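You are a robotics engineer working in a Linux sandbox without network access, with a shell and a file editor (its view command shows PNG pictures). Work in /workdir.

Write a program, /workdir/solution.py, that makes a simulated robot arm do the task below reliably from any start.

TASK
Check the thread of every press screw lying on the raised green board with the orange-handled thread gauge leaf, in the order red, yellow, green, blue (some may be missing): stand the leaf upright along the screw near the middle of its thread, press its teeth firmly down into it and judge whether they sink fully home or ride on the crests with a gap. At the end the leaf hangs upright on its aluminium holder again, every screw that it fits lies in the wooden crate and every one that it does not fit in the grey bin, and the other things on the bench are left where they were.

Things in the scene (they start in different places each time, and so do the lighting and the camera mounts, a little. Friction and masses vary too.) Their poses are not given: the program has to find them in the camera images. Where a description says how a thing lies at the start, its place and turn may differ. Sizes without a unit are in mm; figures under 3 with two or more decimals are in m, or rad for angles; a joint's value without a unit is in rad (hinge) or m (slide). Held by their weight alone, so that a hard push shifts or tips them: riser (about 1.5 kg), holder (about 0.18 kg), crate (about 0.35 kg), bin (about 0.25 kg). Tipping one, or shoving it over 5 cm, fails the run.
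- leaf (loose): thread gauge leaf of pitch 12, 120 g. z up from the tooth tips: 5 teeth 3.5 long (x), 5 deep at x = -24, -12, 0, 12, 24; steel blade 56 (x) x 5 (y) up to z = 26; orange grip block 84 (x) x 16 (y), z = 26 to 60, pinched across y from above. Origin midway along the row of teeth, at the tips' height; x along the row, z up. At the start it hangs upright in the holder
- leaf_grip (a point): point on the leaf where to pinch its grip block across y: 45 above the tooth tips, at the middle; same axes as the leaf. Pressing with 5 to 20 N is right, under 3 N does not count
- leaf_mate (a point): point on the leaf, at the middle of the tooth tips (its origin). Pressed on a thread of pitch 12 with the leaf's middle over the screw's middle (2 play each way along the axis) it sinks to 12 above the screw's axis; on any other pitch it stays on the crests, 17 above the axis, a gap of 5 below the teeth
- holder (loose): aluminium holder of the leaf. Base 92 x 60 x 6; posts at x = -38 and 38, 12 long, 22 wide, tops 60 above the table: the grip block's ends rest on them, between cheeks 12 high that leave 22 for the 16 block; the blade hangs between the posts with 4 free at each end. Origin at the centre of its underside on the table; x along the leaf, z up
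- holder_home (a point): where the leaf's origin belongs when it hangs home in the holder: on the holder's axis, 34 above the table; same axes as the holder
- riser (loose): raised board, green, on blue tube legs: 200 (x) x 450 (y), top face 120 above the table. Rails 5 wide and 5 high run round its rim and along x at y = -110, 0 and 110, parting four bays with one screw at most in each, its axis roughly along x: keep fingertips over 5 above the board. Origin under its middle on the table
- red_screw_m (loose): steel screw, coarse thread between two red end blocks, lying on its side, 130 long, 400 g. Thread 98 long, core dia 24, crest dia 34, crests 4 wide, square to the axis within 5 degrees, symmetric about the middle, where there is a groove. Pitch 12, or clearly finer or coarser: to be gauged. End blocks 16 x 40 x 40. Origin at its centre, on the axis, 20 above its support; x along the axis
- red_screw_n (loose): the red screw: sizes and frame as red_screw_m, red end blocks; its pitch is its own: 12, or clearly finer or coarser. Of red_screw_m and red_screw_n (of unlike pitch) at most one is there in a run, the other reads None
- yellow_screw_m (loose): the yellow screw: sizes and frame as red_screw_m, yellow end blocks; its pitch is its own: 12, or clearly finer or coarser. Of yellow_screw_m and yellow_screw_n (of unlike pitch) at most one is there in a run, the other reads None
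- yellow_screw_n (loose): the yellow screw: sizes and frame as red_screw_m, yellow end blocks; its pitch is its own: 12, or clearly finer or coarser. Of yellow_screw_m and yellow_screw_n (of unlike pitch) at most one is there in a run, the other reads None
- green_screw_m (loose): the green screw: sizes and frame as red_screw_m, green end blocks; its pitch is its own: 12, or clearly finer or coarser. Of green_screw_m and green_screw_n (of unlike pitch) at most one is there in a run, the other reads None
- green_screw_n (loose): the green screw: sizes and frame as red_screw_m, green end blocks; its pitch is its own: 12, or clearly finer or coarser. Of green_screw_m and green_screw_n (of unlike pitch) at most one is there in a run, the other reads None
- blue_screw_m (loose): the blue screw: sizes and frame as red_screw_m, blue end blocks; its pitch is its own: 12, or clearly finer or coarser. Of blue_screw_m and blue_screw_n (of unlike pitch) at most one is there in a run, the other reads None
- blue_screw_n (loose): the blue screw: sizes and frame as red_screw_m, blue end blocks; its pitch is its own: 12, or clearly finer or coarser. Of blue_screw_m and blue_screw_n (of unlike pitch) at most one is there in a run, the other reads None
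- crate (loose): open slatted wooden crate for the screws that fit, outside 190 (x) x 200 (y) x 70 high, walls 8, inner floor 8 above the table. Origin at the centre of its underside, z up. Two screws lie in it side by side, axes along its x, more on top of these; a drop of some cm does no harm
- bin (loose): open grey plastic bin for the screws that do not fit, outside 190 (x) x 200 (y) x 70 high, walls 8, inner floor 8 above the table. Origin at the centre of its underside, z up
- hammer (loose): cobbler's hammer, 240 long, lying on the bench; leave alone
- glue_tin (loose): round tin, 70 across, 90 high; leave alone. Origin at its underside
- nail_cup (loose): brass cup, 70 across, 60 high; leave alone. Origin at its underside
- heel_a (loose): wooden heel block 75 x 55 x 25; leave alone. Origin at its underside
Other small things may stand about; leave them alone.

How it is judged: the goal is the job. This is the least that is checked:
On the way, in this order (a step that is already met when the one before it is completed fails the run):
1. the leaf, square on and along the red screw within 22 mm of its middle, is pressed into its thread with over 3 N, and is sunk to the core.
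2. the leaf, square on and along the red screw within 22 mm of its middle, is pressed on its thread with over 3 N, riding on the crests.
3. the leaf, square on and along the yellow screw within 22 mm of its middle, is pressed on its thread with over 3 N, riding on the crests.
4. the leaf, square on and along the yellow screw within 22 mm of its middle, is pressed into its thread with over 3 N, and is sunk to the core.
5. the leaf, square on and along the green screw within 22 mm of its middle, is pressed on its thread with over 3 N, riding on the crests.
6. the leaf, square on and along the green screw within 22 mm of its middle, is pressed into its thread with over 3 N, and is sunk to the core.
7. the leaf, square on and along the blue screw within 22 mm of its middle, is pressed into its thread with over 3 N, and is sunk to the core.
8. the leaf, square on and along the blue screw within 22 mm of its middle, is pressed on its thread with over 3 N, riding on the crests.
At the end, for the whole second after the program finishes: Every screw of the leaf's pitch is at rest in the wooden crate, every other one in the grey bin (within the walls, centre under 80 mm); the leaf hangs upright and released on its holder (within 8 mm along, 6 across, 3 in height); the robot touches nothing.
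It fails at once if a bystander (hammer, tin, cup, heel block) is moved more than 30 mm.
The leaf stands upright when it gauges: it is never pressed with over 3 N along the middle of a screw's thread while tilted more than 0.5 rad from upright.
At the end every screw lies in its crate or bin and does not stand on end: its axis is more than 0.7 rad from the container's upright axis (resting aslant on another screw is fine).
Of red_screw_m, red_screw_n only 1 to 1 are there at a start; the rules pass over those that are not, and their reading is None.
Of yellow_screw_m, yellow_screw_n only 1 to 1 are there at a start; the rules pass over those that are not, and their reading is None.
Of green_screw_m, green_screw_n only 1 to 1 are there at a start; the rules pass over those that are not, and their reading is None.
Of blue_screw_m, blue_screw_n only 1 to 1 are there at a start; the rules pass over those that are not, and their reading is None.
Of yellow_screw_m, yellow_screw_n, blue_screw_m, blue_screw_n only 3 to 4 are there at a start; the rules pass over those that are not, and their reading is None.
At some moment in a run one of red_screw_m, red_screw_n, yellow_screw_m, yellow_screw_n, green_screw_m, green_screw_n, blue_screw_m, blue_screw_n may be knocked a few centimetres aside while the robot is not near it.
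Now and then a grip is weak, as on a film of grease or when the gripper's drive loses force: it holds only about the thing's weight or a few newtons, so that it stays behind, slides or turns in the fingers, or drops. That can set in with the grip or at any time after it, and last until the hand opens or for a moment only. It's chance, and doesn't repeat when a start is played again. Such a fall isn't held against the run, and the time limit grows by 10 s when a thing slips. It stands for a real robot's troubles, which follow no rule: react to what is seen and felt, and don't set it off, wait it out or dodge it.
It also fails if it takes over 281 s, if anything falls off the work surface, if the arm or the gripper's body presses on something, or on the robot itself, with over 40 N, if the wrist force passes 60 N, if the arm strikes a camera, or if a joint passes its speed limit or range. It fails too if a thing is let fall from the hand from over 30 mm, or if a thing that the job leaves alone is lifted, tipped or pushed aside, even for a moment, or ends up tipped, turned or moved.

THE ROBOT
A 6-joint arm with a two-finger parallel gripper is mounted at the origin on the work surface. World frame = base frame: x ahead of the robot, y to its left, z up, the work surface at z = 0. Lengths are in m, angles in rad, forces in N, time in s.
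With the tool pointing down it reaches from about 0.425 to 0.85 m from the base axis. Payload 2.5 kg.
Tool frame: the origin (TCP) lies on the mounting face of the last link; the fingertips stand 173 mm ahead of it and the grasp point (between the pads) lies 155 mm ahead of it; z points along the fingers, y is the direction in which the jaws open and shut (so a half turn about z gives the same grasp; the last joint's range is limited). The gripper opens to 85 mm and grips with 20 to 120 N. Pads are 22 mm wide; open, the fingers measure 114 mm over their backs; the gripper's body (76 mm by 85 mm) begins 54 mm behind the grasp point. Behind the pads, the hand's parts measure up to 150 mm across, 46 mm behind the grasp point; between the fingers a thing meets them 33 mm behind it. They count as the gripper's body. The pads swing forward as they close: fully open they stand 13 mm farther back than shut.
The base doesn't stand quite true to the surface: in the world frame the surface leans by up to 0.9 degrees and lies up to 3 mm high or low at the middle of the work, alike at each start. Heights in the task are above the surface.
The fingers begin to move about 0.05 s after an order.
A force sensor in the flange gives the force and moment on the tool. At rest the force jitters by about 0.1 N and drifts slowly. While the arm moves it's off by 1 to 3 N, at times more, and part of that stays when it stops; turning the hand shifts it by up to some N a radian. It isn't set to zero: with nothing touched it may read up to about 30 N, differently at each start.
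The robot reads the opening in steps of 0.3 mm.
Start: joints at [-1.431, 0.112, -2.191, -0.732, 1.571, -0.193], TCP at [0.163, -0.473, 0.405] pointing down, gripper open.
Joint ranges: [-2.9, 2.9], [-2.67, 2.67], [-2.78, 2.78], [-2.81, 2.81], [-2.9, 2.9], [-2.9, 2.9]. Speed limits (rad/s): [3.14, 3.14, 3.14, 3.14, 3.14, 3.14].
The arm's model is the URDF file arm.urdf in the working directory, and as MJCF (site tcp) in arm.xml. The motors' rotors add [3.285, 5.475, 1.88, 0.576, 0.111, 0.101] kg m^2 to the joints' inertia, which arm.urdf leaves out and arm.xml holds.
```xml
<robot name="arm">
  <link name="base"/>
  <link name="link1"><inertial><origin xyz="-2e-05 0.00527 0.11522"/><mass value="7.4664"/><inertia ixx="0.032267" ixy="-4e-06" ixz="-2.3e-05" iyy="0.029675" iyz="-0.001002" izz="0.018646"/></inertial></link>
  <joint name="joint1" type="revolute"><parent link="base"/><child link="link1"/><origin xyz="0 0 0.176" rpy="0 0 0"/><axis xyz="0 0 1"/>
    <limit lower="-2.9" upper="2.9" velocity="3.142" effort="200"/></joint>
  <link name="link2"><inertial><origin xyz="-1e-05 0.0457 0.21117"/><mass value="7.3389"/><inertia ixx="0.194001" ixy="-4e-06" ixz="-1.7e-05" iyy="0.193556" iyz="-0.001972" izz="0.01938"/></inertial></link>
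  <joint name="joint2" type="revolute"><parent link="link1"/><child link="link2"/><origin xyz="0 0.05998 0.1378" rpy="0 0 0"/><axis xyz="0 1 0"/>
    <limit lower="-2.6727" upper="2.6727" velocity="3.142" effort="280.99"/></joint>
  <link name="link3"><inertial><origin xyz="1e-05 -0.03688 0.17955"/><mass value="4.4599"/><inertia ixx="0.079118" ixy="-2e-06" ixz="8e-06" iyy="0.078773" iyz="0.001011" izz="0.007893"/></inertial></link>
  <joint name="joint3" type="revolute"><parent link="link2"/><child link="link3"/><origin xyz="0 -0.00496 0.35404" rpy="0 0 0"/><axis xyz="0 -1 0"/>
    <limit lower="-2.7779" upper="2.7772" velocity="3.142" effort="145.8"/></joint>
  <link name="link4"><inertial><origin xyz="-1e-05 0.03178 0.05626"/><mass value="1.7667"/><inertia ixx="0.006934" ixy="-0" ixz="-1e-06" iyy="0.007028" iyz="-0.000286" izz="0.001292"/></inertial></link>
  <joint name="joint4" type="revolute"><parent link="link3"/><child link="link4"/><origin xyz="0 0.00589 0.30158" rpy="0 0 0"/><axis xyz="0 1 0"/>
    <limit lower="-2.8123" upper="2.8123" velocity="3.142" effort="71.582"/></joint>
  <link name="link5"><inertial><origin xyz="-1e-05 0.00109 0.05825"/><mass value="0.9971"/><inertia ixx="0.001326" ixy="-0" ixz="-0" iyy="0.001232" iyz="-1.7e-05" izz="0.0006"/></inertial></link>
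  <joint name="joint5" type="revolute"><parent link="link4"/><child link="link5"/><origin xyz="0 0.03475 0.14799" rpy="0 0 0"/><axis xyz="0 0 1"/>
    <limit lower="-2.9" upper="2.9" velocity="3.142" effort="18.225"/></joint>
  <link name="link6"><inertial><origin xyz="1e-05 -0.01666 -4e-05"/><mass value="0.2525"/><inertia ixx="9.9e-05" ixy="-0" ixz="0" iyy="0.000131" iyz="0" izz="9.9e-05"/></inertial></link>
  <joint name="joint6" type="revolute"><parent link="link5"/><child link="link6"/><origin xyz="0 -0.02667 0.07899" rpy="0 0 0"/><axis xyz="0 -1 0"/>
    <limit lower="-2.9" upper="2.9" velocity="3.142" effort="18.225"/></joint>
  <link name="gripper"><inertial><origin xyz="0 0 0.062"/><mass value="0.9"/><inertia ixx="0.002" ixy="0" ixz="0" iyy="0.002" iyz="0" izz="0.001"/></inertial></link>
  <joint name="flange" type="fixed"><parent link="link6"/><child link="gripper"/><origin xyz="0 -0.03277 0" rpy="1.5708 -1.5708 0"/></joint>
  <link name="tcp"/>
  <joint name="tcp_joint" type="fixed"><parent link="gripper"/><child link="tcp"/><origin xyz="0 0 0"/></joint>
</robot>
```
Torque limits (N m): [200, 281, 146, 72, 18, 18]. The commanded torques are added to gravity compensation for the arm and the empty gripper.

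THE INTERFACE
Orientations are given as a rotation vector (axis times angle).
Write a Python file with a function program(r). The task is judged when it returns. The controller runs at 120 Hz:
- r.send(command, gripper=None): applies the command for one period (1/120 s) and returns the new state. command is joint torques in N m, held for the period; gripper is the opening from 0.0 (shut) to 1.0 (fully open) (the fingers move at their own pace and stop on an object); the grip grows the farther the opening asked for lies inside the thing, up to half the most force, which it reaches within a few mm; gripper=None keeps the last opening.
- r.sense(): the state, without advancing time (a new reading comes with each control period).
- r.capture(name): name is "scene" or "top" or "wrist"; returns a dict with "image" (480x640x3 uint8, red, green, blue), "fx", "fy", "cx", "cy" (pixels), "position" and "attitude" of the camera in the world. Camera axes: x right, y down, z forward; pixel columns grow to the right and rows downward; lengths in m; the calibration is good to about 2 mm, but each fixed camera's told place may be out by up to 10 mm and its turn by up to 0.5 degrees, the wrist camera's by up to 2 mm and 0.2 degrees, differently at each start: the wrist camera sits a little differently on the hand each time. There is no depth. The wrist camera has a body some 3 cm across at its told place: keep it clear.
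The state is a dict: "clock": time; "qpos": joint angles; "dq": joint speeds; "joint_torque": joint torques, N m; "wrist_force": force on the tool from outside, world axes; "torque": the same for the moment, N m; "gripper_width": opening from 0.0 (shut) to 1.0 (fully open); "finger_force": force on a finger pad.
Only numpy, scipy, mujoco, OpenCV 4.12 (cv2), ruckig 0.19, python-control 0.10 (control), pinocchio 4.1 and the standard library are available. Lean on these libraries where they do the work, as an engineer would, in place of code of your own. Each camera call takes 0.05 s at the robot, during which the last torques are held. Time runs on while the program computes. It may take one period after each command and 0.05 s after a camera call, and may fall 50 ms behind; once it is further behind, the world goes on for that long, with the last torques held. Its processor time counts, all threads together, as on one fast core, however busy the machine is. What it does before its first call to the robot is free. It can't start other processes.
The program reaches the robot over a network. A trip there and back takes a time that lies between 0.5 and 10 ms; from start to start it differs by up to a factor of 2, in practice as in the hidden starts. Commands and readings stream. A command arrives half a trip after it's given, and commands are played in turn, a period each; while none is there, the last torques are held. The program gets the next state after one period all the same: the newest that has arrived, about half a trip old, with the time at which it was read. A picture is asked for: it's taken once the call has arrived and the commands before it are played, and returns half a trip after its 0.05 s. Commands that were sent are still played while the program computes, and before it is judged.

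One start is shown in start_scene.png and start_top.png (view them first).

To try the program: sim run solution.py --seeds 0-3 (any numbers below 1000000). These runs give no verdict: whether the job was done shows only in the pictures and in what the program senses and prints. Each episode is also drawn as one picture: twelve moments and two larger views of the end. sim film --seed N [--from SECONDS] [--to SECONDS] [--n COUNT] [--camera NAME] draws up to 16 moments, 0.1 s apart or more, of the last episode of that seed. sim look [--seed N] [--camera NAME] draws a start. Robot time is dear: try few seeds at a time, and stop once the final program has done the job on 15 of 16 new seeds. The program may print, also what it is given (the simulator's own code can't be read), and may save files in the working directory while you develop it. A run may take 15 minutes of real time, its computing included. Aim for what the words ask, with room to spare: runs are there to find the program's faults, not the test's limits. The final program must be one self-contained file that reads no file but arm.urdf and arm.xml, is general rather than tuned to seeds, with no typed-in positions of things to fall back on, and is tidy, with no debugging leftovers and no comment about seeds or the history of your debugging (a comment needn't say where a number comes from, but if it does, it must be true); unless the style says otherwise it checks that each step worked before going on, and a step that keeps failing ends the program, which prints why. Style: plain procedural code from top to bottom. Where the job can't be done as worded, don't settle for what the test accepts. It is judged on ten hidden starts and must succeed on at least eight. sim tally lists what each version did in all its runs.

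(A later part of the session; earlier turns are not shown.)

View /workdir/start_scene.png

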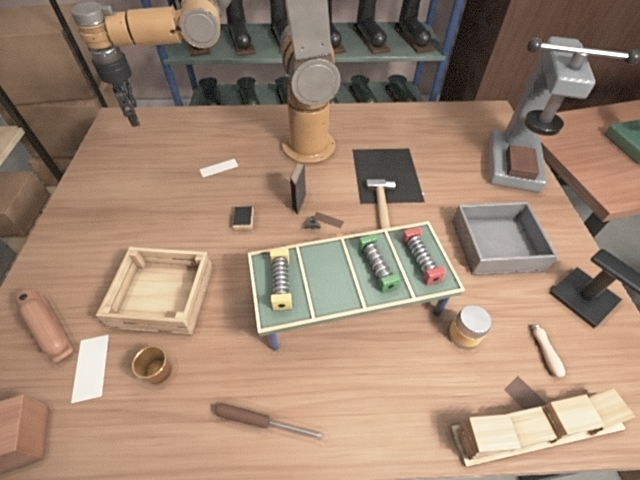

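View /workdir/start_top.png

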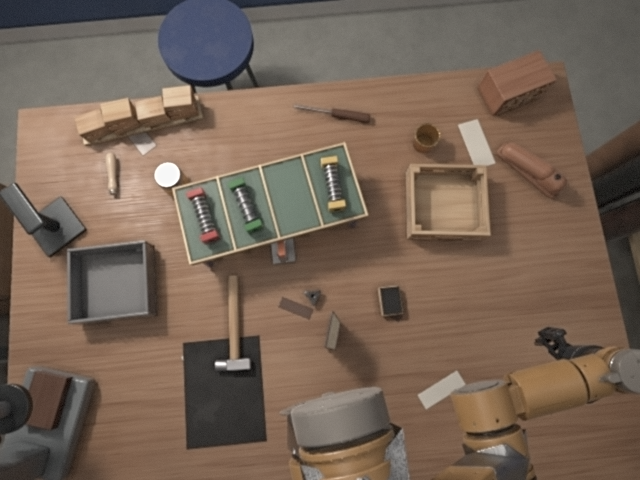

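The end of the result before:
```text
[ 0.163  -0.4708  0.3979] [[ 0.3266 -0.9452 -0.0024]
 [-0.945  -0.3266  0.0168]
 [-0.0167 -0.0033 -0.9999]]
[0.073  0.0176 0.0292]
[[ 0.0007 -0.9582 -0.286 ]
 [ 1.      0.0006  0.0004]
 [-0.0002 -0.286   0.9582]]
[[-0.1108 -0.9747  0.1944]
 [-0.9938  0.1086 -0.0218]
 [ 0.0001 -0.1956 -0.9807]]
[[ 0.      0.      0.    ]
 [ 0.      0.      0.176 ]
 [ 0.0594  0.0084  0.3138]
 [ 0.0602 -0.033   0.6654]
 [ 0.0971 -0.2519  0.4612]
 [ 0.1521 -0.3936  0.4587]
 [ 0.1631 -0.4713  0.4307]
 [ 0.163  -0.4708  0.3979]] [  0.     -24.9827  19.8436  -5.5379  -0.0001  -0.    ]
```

```bash
cd /workdir; for s in 10 11 4; do sim look --seed $s --camera scene; done; python3 -c "
import cv2,numpy as np
im=[cv2.imread(f) for f in ['d/p0_scene.png','pics/look_14.png','pics/look_15.png','pics/look_16.png']]
im=[cv2.resize(i[150:390,160:480],None,fx=3,fy=3,interpolation=cv2.INTER_CUBIC) for i in im]
cv2.imwrite('m1.png',np.vstack([np.hstack(im[0:2]),np.hstack(im[2:4])]))
"
```

View /workdir/m1.png

```text
picture: /workdir/pics/look_14.png
picture: /workdir/pics/look_15.png
picture: /workdir/pics/look_16.png
```

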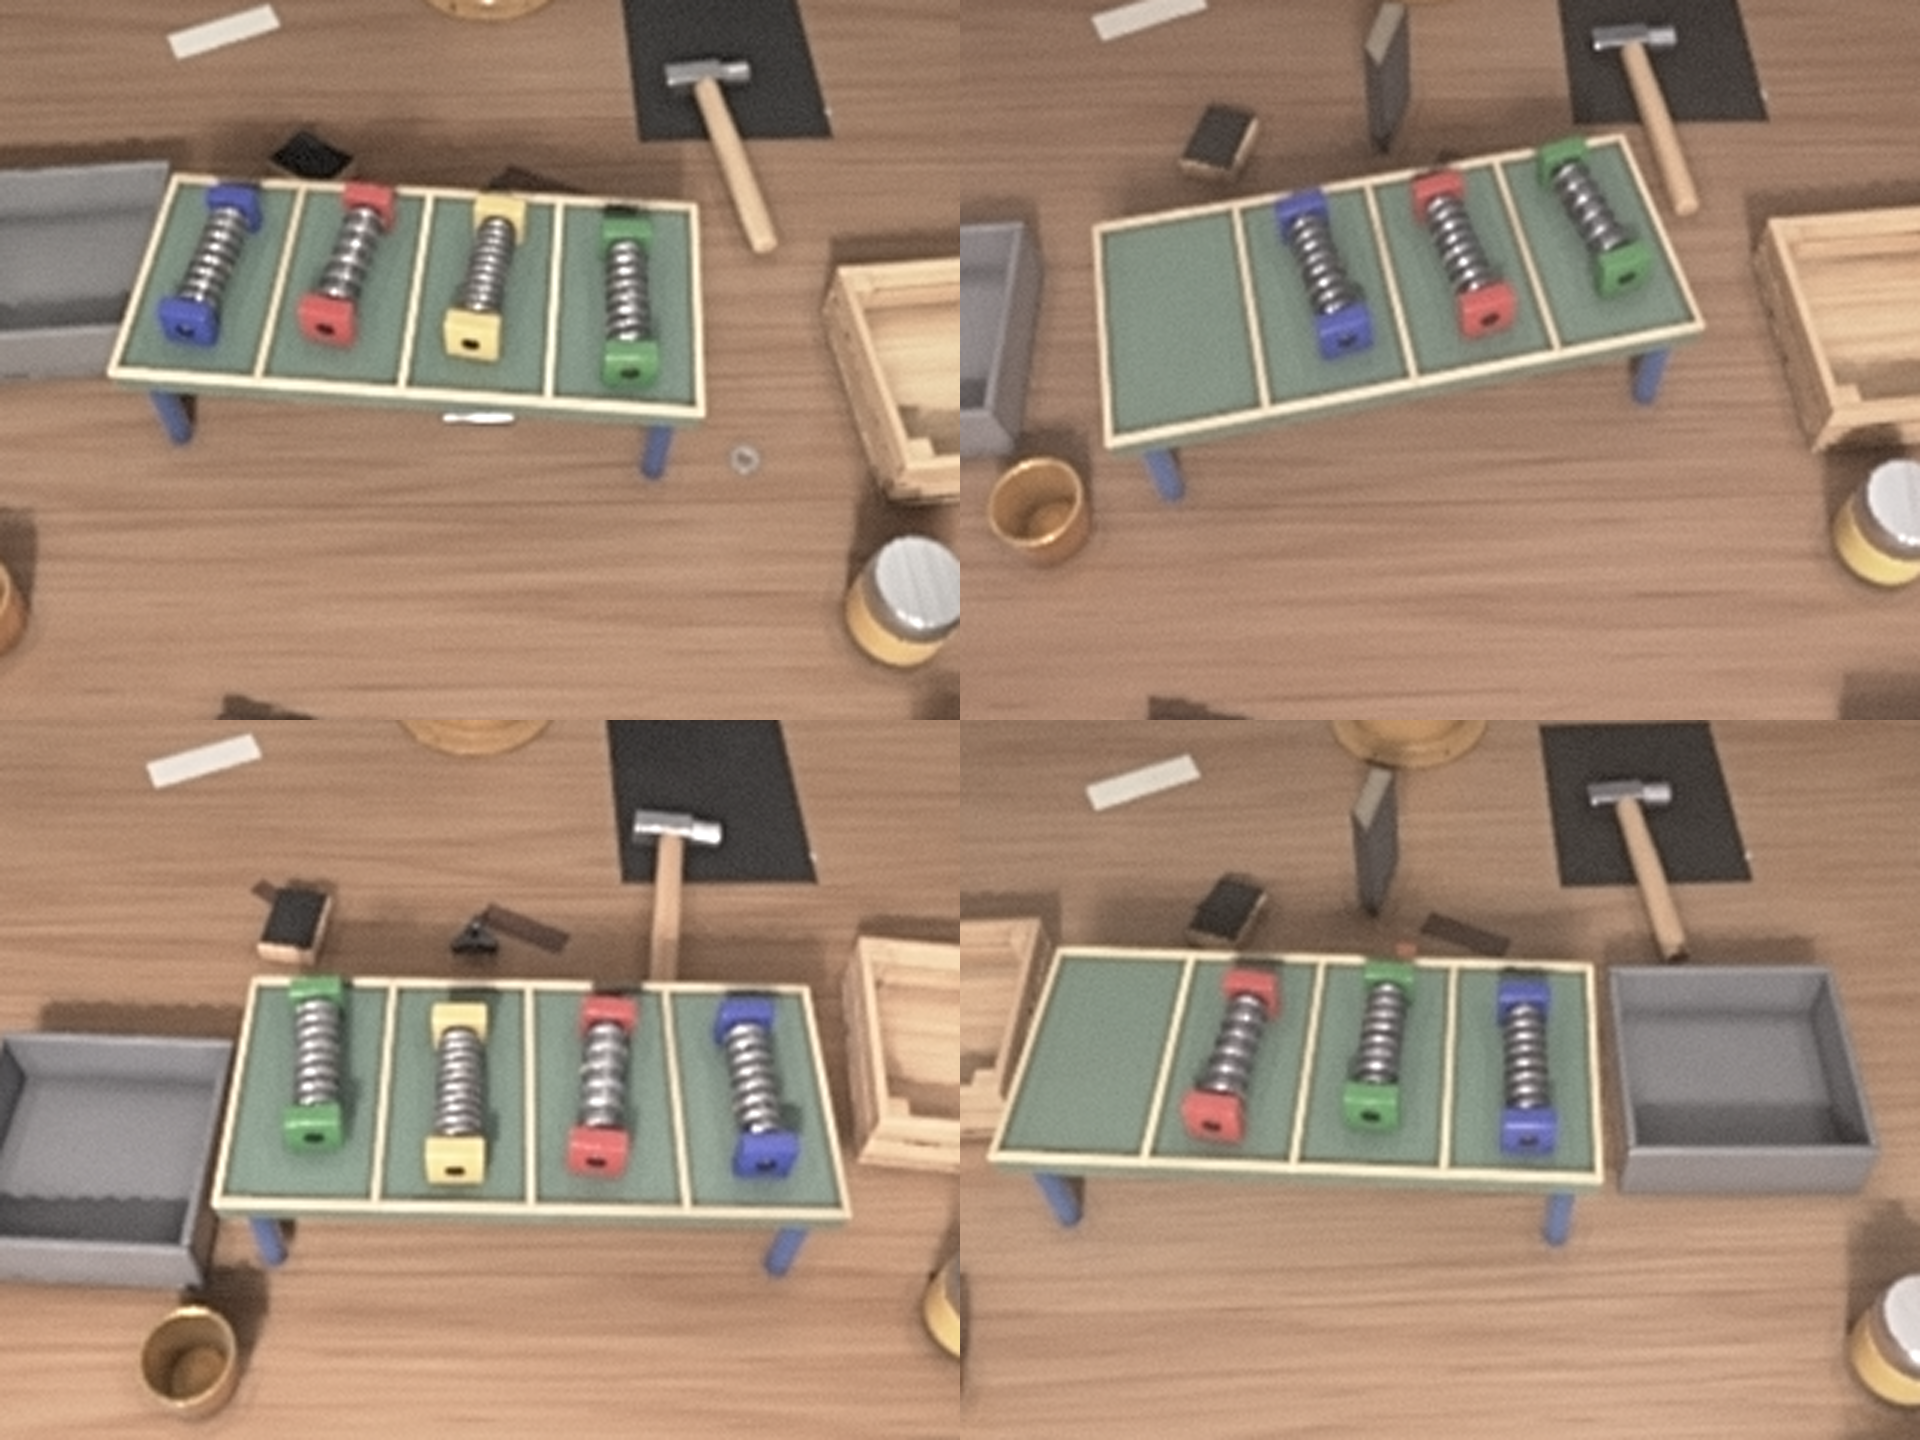

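```bash
cd /workdir; cat > base.py <<'E'
import numpy as np, mujoco, cv2, pickle
from scipy.spatial.transform import Rotation as Rot
DT=1/120
M_=mujoco.MjModel.from_xml_path('arm.xml'); M_.opt.gravity[:]=0; D_=mujoco.MjData(M_)
G=0.155
S={}
LOG=[]
def fk(q):
    D_.qpos[:]=q; mujoco.mj_kinematics(M_,D_); mujoco.mj_comPos(M_,D_)
    R=D_.site_xmat[0].reshape(3,3).copy(); return D_.site_xpos[0]+G*R[:,2],R
def jac(q):
    p,R=fk(q); J=np.zeros((6,6)); mujoco.mj_jac(M_,D_,J[:3],J[3:],p,M_.site_bodyid[0]); return p,R,J
def ik(p,R,q,n=30):
    q=q.copy()
    for _ in range(n):
        p0,R0,J=jac(q); e=np.r_[p-p0,cv2.Rodrigues(R@R0.T)[0].ravel()]
        if np.abs(e).max()<1e-7: break
        d=np.linalg.solve(J.T@J+1e-6*np.eye(6),J.T@e); q+=d*min(1,0.3/np.abs(d).max())
    return q
def tool(yaw,pitch=0):
    return Rot.from_euler('ZY',[yaw,-pitch]).as_matrix()@np.diag([1.,-1,-1])
def step(r,qd,g=None):
    s=S['s']; v=(qd-S['q'])/DT; a=(v-S['v'])/DT
    q,dq=s['qpos'],s['dq']
    D_.qpos[:]=q; D_.qvel[:]=v; mujoco.mj_forward(M_,D_); M=np.zeros((6,6)); mujoco.mj_fullM(M_,D_,M) if False else None
    for i in range(6): mujoco.mj_mulM(M_,D_,M[i],np.eye(6)[i])
    e=S['qp']-q; ed=S['v']-dq
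    S['I']+=e*DT
    tau=M@(a+400*e+32*ed+2000*S['I'])+D_.qfrc_bias
    S['qp']=S['q'].copy();S['q']=qd.copy();S['v']=v
    S['s']=r.send(tau,g); LOG.append(np.r_[s['clock'],S['qp'],q,dq,tau,s['wrist_force'],s['torque'],s['joint_torque']])
def movej(r,q1,T):
    q0=S['q'].copy(); n=int(T/DT)
    for i in range(1,n+1):
        u=i/n; step(r,q0+(q1-q0)*(10*u**3-15*u**4+6*u**5))
def wait(r,T,g=None):
    for i in range(int(T/DT)): step(r,S['q'],g)
def init(r):
    s=r.sense(); S.update(s=s,q=s['qpos'].copy(),qp=s['qpos'].copy(),v=np.zeros(6),I=np.zeros(6))
E
python3 -c "
from base import *
np.set_printoptions(precision=3,suppress=True)
q0=np.array([-1.431, 0.112, -2.191, -0.732, 1.571, -0.193])
print(fk(q0))
q=np.array([0, 0.112, -2.191, -0.732, 1.571, -0.193]);print(fk(q))
for p,y,pt in [((.5,0,.3),0,0),((.45,0,.35),0,0),((.45,0,.08),0,0),((.38,0,.08),0,0),((.3,0,.3),0,0),((.45,0,.08),0,.5),((.45,0,.08),0,1),((.5,0,.08),0,1.4),((.55,0,.08),0,1.5),((.42,0,.2),0,.7),((.45,0,.15),0,1.),((.6,0,.08),0,-1.),((.6,0,.08),0,-1.4)]:
  qq=ik(np.array(p),tool(y,pt),q,100);print(p,pt,qq,fk(qq)[0],fk(qq)[1][:,2]); print('    ',D_.xpos[3:7].ravel())
"
```

```text
(array([ 0.163, -0.473,  0.25 ]), array([[ 0.327, -0.945,  0.   ],
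       [-0.945, -0.327,  0.   ],
       [-0.   , -0.   , -1.   ]]))
(array([0.491, 0.096, 0.25 ]), array([[ 0.981,  0.192, -0.   ],
       [ 0.192, -0.981,  0.   ],
       [-0.   , -0.   , -1.   ]]))
(0.5, 0, 0.3) 0 [-0.193  0.012 -2.093 -0.534  1.571 -0.193] [0.5 0.  0.3] [ 0.  0. -1.]
     [0.015 0.053 0.668 0.271 0.009 0.514 0.422 0.015 0.514 0.5   0.    0.488]
(0.45, 0, 0.35) 0 [-0.214 -0.208 -2.102 -0.323  1.571 -0.214] [0.45 0.   0.35] [-0. -0. -1.]
     [-0.06   0.069  0.66   0.221  0.014  0.564  0.373  0.017  0.564  0.45
  0.     0.538]
(0.45, 0, 0.08) 0 [-0.214  0.648 -2.497 -1.574  1.571 -0.214] [0.45 0.   0.08] [-0. -0. -1.]
     [0.221 0.008 0.596 0.221 0.014 0.294 0.373 0.017 0.294 0.45  0.    0.268]
(0.38, 0, 0.08) 0 [-0.254  0.71  -2.735 -1.874  1.571 -0.254] [0.38 0.   0.08] [-0. -0. -1.]
     [ 0.237 -0.005  0.582  0.152  0.024  0.294  0.304  0.02   0.294  0.38
  0.     0.268]
(0.3, 0, 0.3) 0 [-0.325 -0.737 -2.513 -0.206  1.571 -0.325] [0.3 0.  0.3] [-0. -0. -1.]
     [-0.208  0.128  0.576  0.074  0.039  0.514  0.225  0.025  0.514  0.3
  0.     0.488]
(0.45, 0, 0.08) 0.5 [-0.279  1.403 -2.538 -2.854  1.703 -0.246] [0.45 0.   0.08] [ 0.479 -0.    -0.878]
     [ 0.351 -0.043  0.373  0.144  0.022  0.163  0.28   0.019  0.231  0.36
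  0.     0.245]
(0.45, 0, 0.08) 1 [-0.363  1.845 -2.101 -3.344  1.874 -0.202] [0.45 0.   0.08] [ 0.841  0.    -0.54 ]
     [ 0.338 -0.07   0.218  0.137  0.013  0.009  0.228  0.016  0.131  0.292
  0.     0.181]
(0.5, 0, 0.08) 1.4 [-0.338  1.961 -1.504 -3.284  1.903 -0.06 ] [0.5  0.   0.08] [ 0.985 -0.    -0.17 ]
     [ 0.327 -0.057  0.179  0.239 -0.019 -0.107  0.275  0.005  0.039  0.315
  0.     0.112]
(0.55, 0, 0.08) 1.5 [-0.289  1.99  -1.212 -3.127  1.859 -0.021] [0.55 0.   0.08] [ 0.997  0.    -0.071]
     [ 0.326 -0.039  0.17   0.31  -0.029 -0.131  0.331  0.002  0.016  0.363
  0.     0.093]
(0.42, 0, 0.2) 0.7 [-0.346  1.404 -2.79  -3.293  1.791 -0.269] [0.42 0.   0.2 ] [ 0.644 -0.    -0.765]
     [ 0.347 -0.067  0.373  0.103  0.028  0.223  0.224  0.021  0.315  0.299
  0.     0.344]
(0.45, 0, 0.15) 1.0 [-0.363  1.679 -2.322 -3.399  1.874 -0.202] [0.45 0.   0.15] [ 0.841  0.    -0.54 ]
     [ 0.349 -0.073  0.276  0.137  0.013  0.079  0.228  0.016  0.201  0.292
 -0.     0.251]
(0.6, 0, 0.08) -1.0 [-0.123  1.431 -0.063  1.074  1.467 -0.067] [ 0.6  -0.    0.08] [-0.841 -0.    -0.54 ]
     [ 0.355  0.012  0.363  0.654 -0.019  0.386  0.738  0.005  0.262  0.758
  0.     0.181]
(0.6, 0, 0.08) -1.4 [-0.118  1.552  0.036  1.453  1.454 -0.02 ] [0.489 0.013 0.077] [-0.985 -0.    -0.171]
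     [ 0.358  0.013  0.321  0.658 -0.017  0.337  0.687  0.015  0.191  0.674
  0.013  0.109]
```

```bash
cd /workdir; cat > p1.py <<'E'
def program(r):
    init(r); caps=[]
    def cap(n):
        c=r.capture(n); c['q']=S['s']['qpos']; caps.append(c); return c
    c=cap('top');cap('scene'); tag=int(c['position'][0]*1e5)%10000; print(tag)
    for p,y,pt,T in [((.42,0,.36),0,0,2.5),((.52,0,.27),0,0,1.2),((.40,0,.24),0,0.45,1.8),((.36,0.12,.2),-0.3,0.45,1.5)]:
        q=ik(np.array(p),tool(y,pt),S['q'],100); print(q.round(2))
        if np.abs(q).max()>2.78: continue
        movej(r,q,T); wait(r,.6); cap('wrist'); print((fk(S['s']['qpos'])[0]-p).round(5))
    pickle.dump((caps,np.array(LOG)),open(f'd/p1_{tag}.pkl','wb'))
E
cat base.py p1.py > probe1.py; sim run probe1.py --seeds 2;sim run probe1.py --seeds 0
```

```text
seed 2: ran (6.43 s)
  peaks (forces smoothed over 0.04 s; joint_speed as a share of its limit): {'wrist_N': 1.39, 'joint_speed': 0.29}
  printed:
    6122
    [-0.23 -0.32 -2.14 -0.25  1.57 -0.23]
    [-6.0e-05  1.3e-04  2.0e-05]
    [-0.19  0.12 -2.09 -0.64  1.57 -0.19]
    [ 2.8e-04  4.0e-05 -1.0e-05]
    [-0.32  0.46 -2.92 -2.24  1.71 -0.29]
    [ 0.18  0.88 -2.94 -2.65  1.37  0.44]
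seed 2 drawn, picture: /workdir/pics/film_2_2.png
1 run
seed 0: ran (6.43 s)
  peaks (forces smoothed over 0.04 s; joint_speed as a share of its limit): {'wrist_N': 1.39, 'joint_speed': 0.29}
  printed:
    6942
    [-0.23 -0.32 -2.14 -0.25  1.57 -0.23]
    [-4.0e-05  1.6e-04  6.0e-05]
    [-0.19  0.12 -2.09 -0.64  1.57 -0.19]
    [ 2.3e-04  2.0e-05 -9.0e-05]
    [-0.32  0.46 -2.92 -2.24  1.71 -0.29]
    [ 0.18  0.88 -2.94 -2.65  1.37  0.44]
seed 0 drawn, picture: /workdir/pics/film_3_0.png
1 run
```

```bash
cd /workdir; python3 -c "
import pickle,cv2,numpy as np
rows=[]
for t in [6122,6942]:
  c,L=pickle.load(open(f'd/p1_{t}.pkl','rb'))
  rows.append(np.hstack([x['image'][...,::-1] for x in c[2:]]))
cv2.imwrite('m1.png',np.vstack(rows))
import matplotlib; matplotlib.use('Agg'); import matplotlib.pyplot as P
f,a=P.subplots(3,1,figsize=(14,11))
a[0].plot(L[:,0],L[:,1:7]-L[:,7:13]);a[1].plot(L[:,0],L[:,19:25]);a[2].plot(L[:,0],L[:,25:28]-L[0,25:28]);a[0].legend('123456');P.savefig('m2.png')
"
```

View /workdir/m1.png

View /workdir/m2.png

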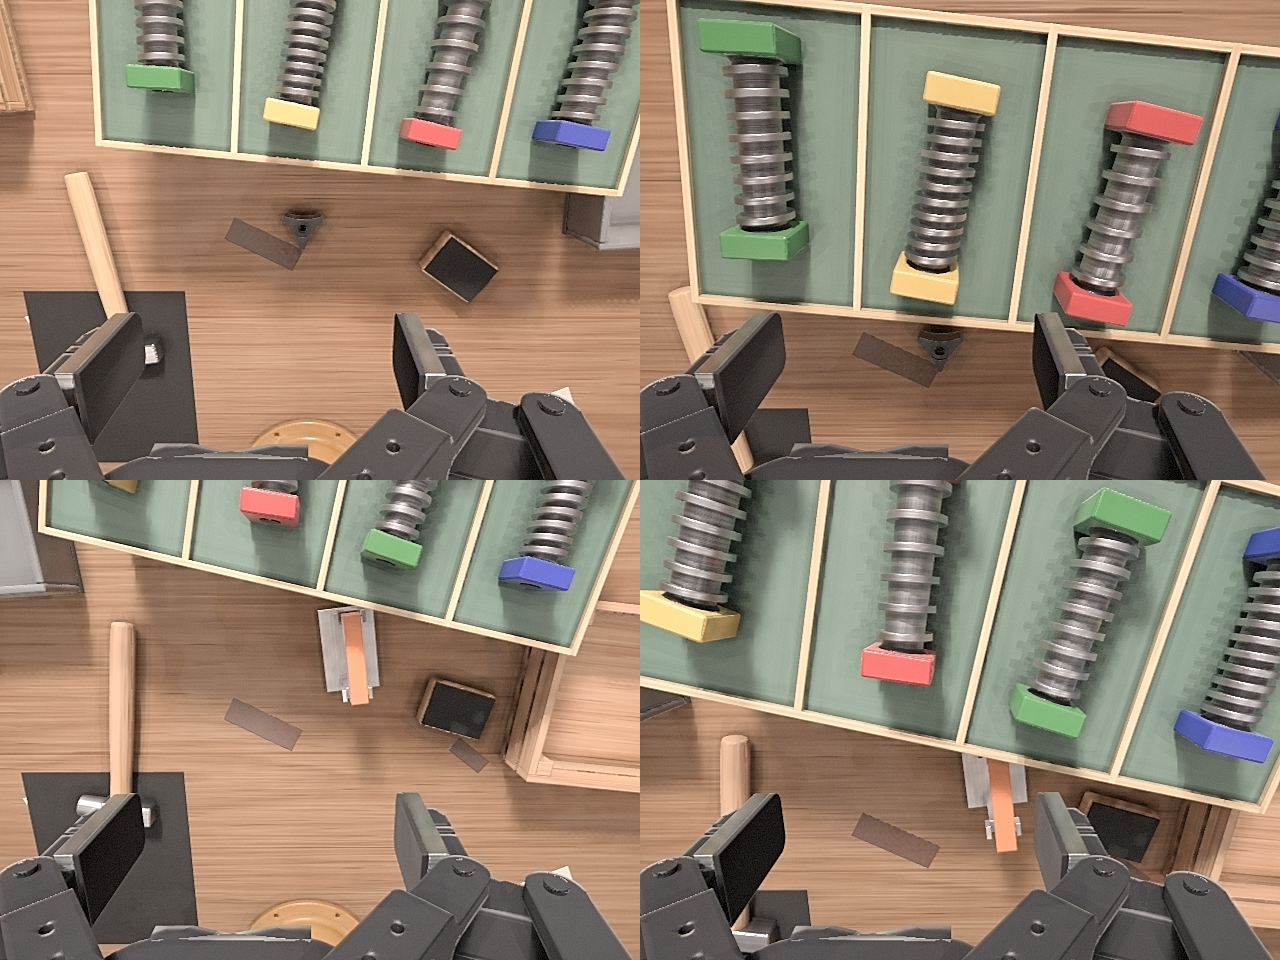

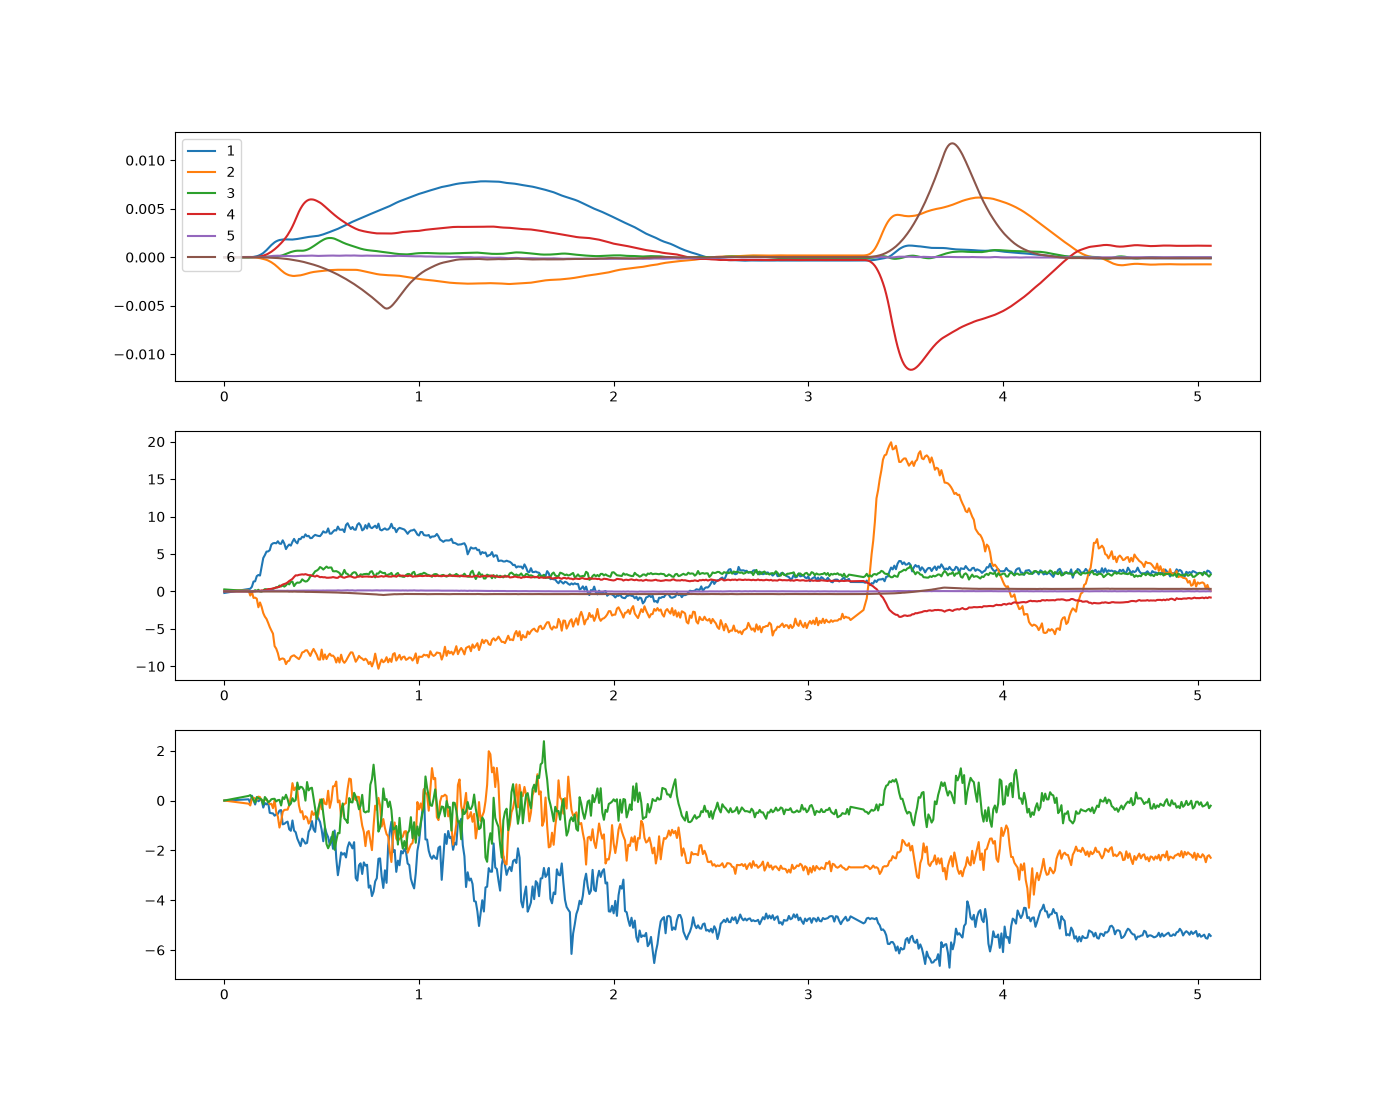

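```bash
cd /workdir; mkdir -p looks; time (for s in $(seq 13 60); do f=$(sim look --seed $s --camera top | sed 's/picture: //'); mv $f looks/top_$s.png; done); python3 -c "
import cv2,numpy as np
im=[]
for i in range(13,61):
  a=cv2.imread(f'looks/top_{i}.png')[90:330,140:460].copy(); cv2.putText(a,str(i),(5,20),0,.7,(255,255,255),2); im.append(a)
for k in range(2):
  cv2.imwrite(f'm{k+1}.png',np.vstack([np.hstack(im[24*k+6*j:24*k+6*j+6]) for j in range(4)]))
"
```

View /workdir/m1.png

View /workdir/m2.png

```text

real	1m53.699s
user	0m1.815s
sys	0m0.537s
```

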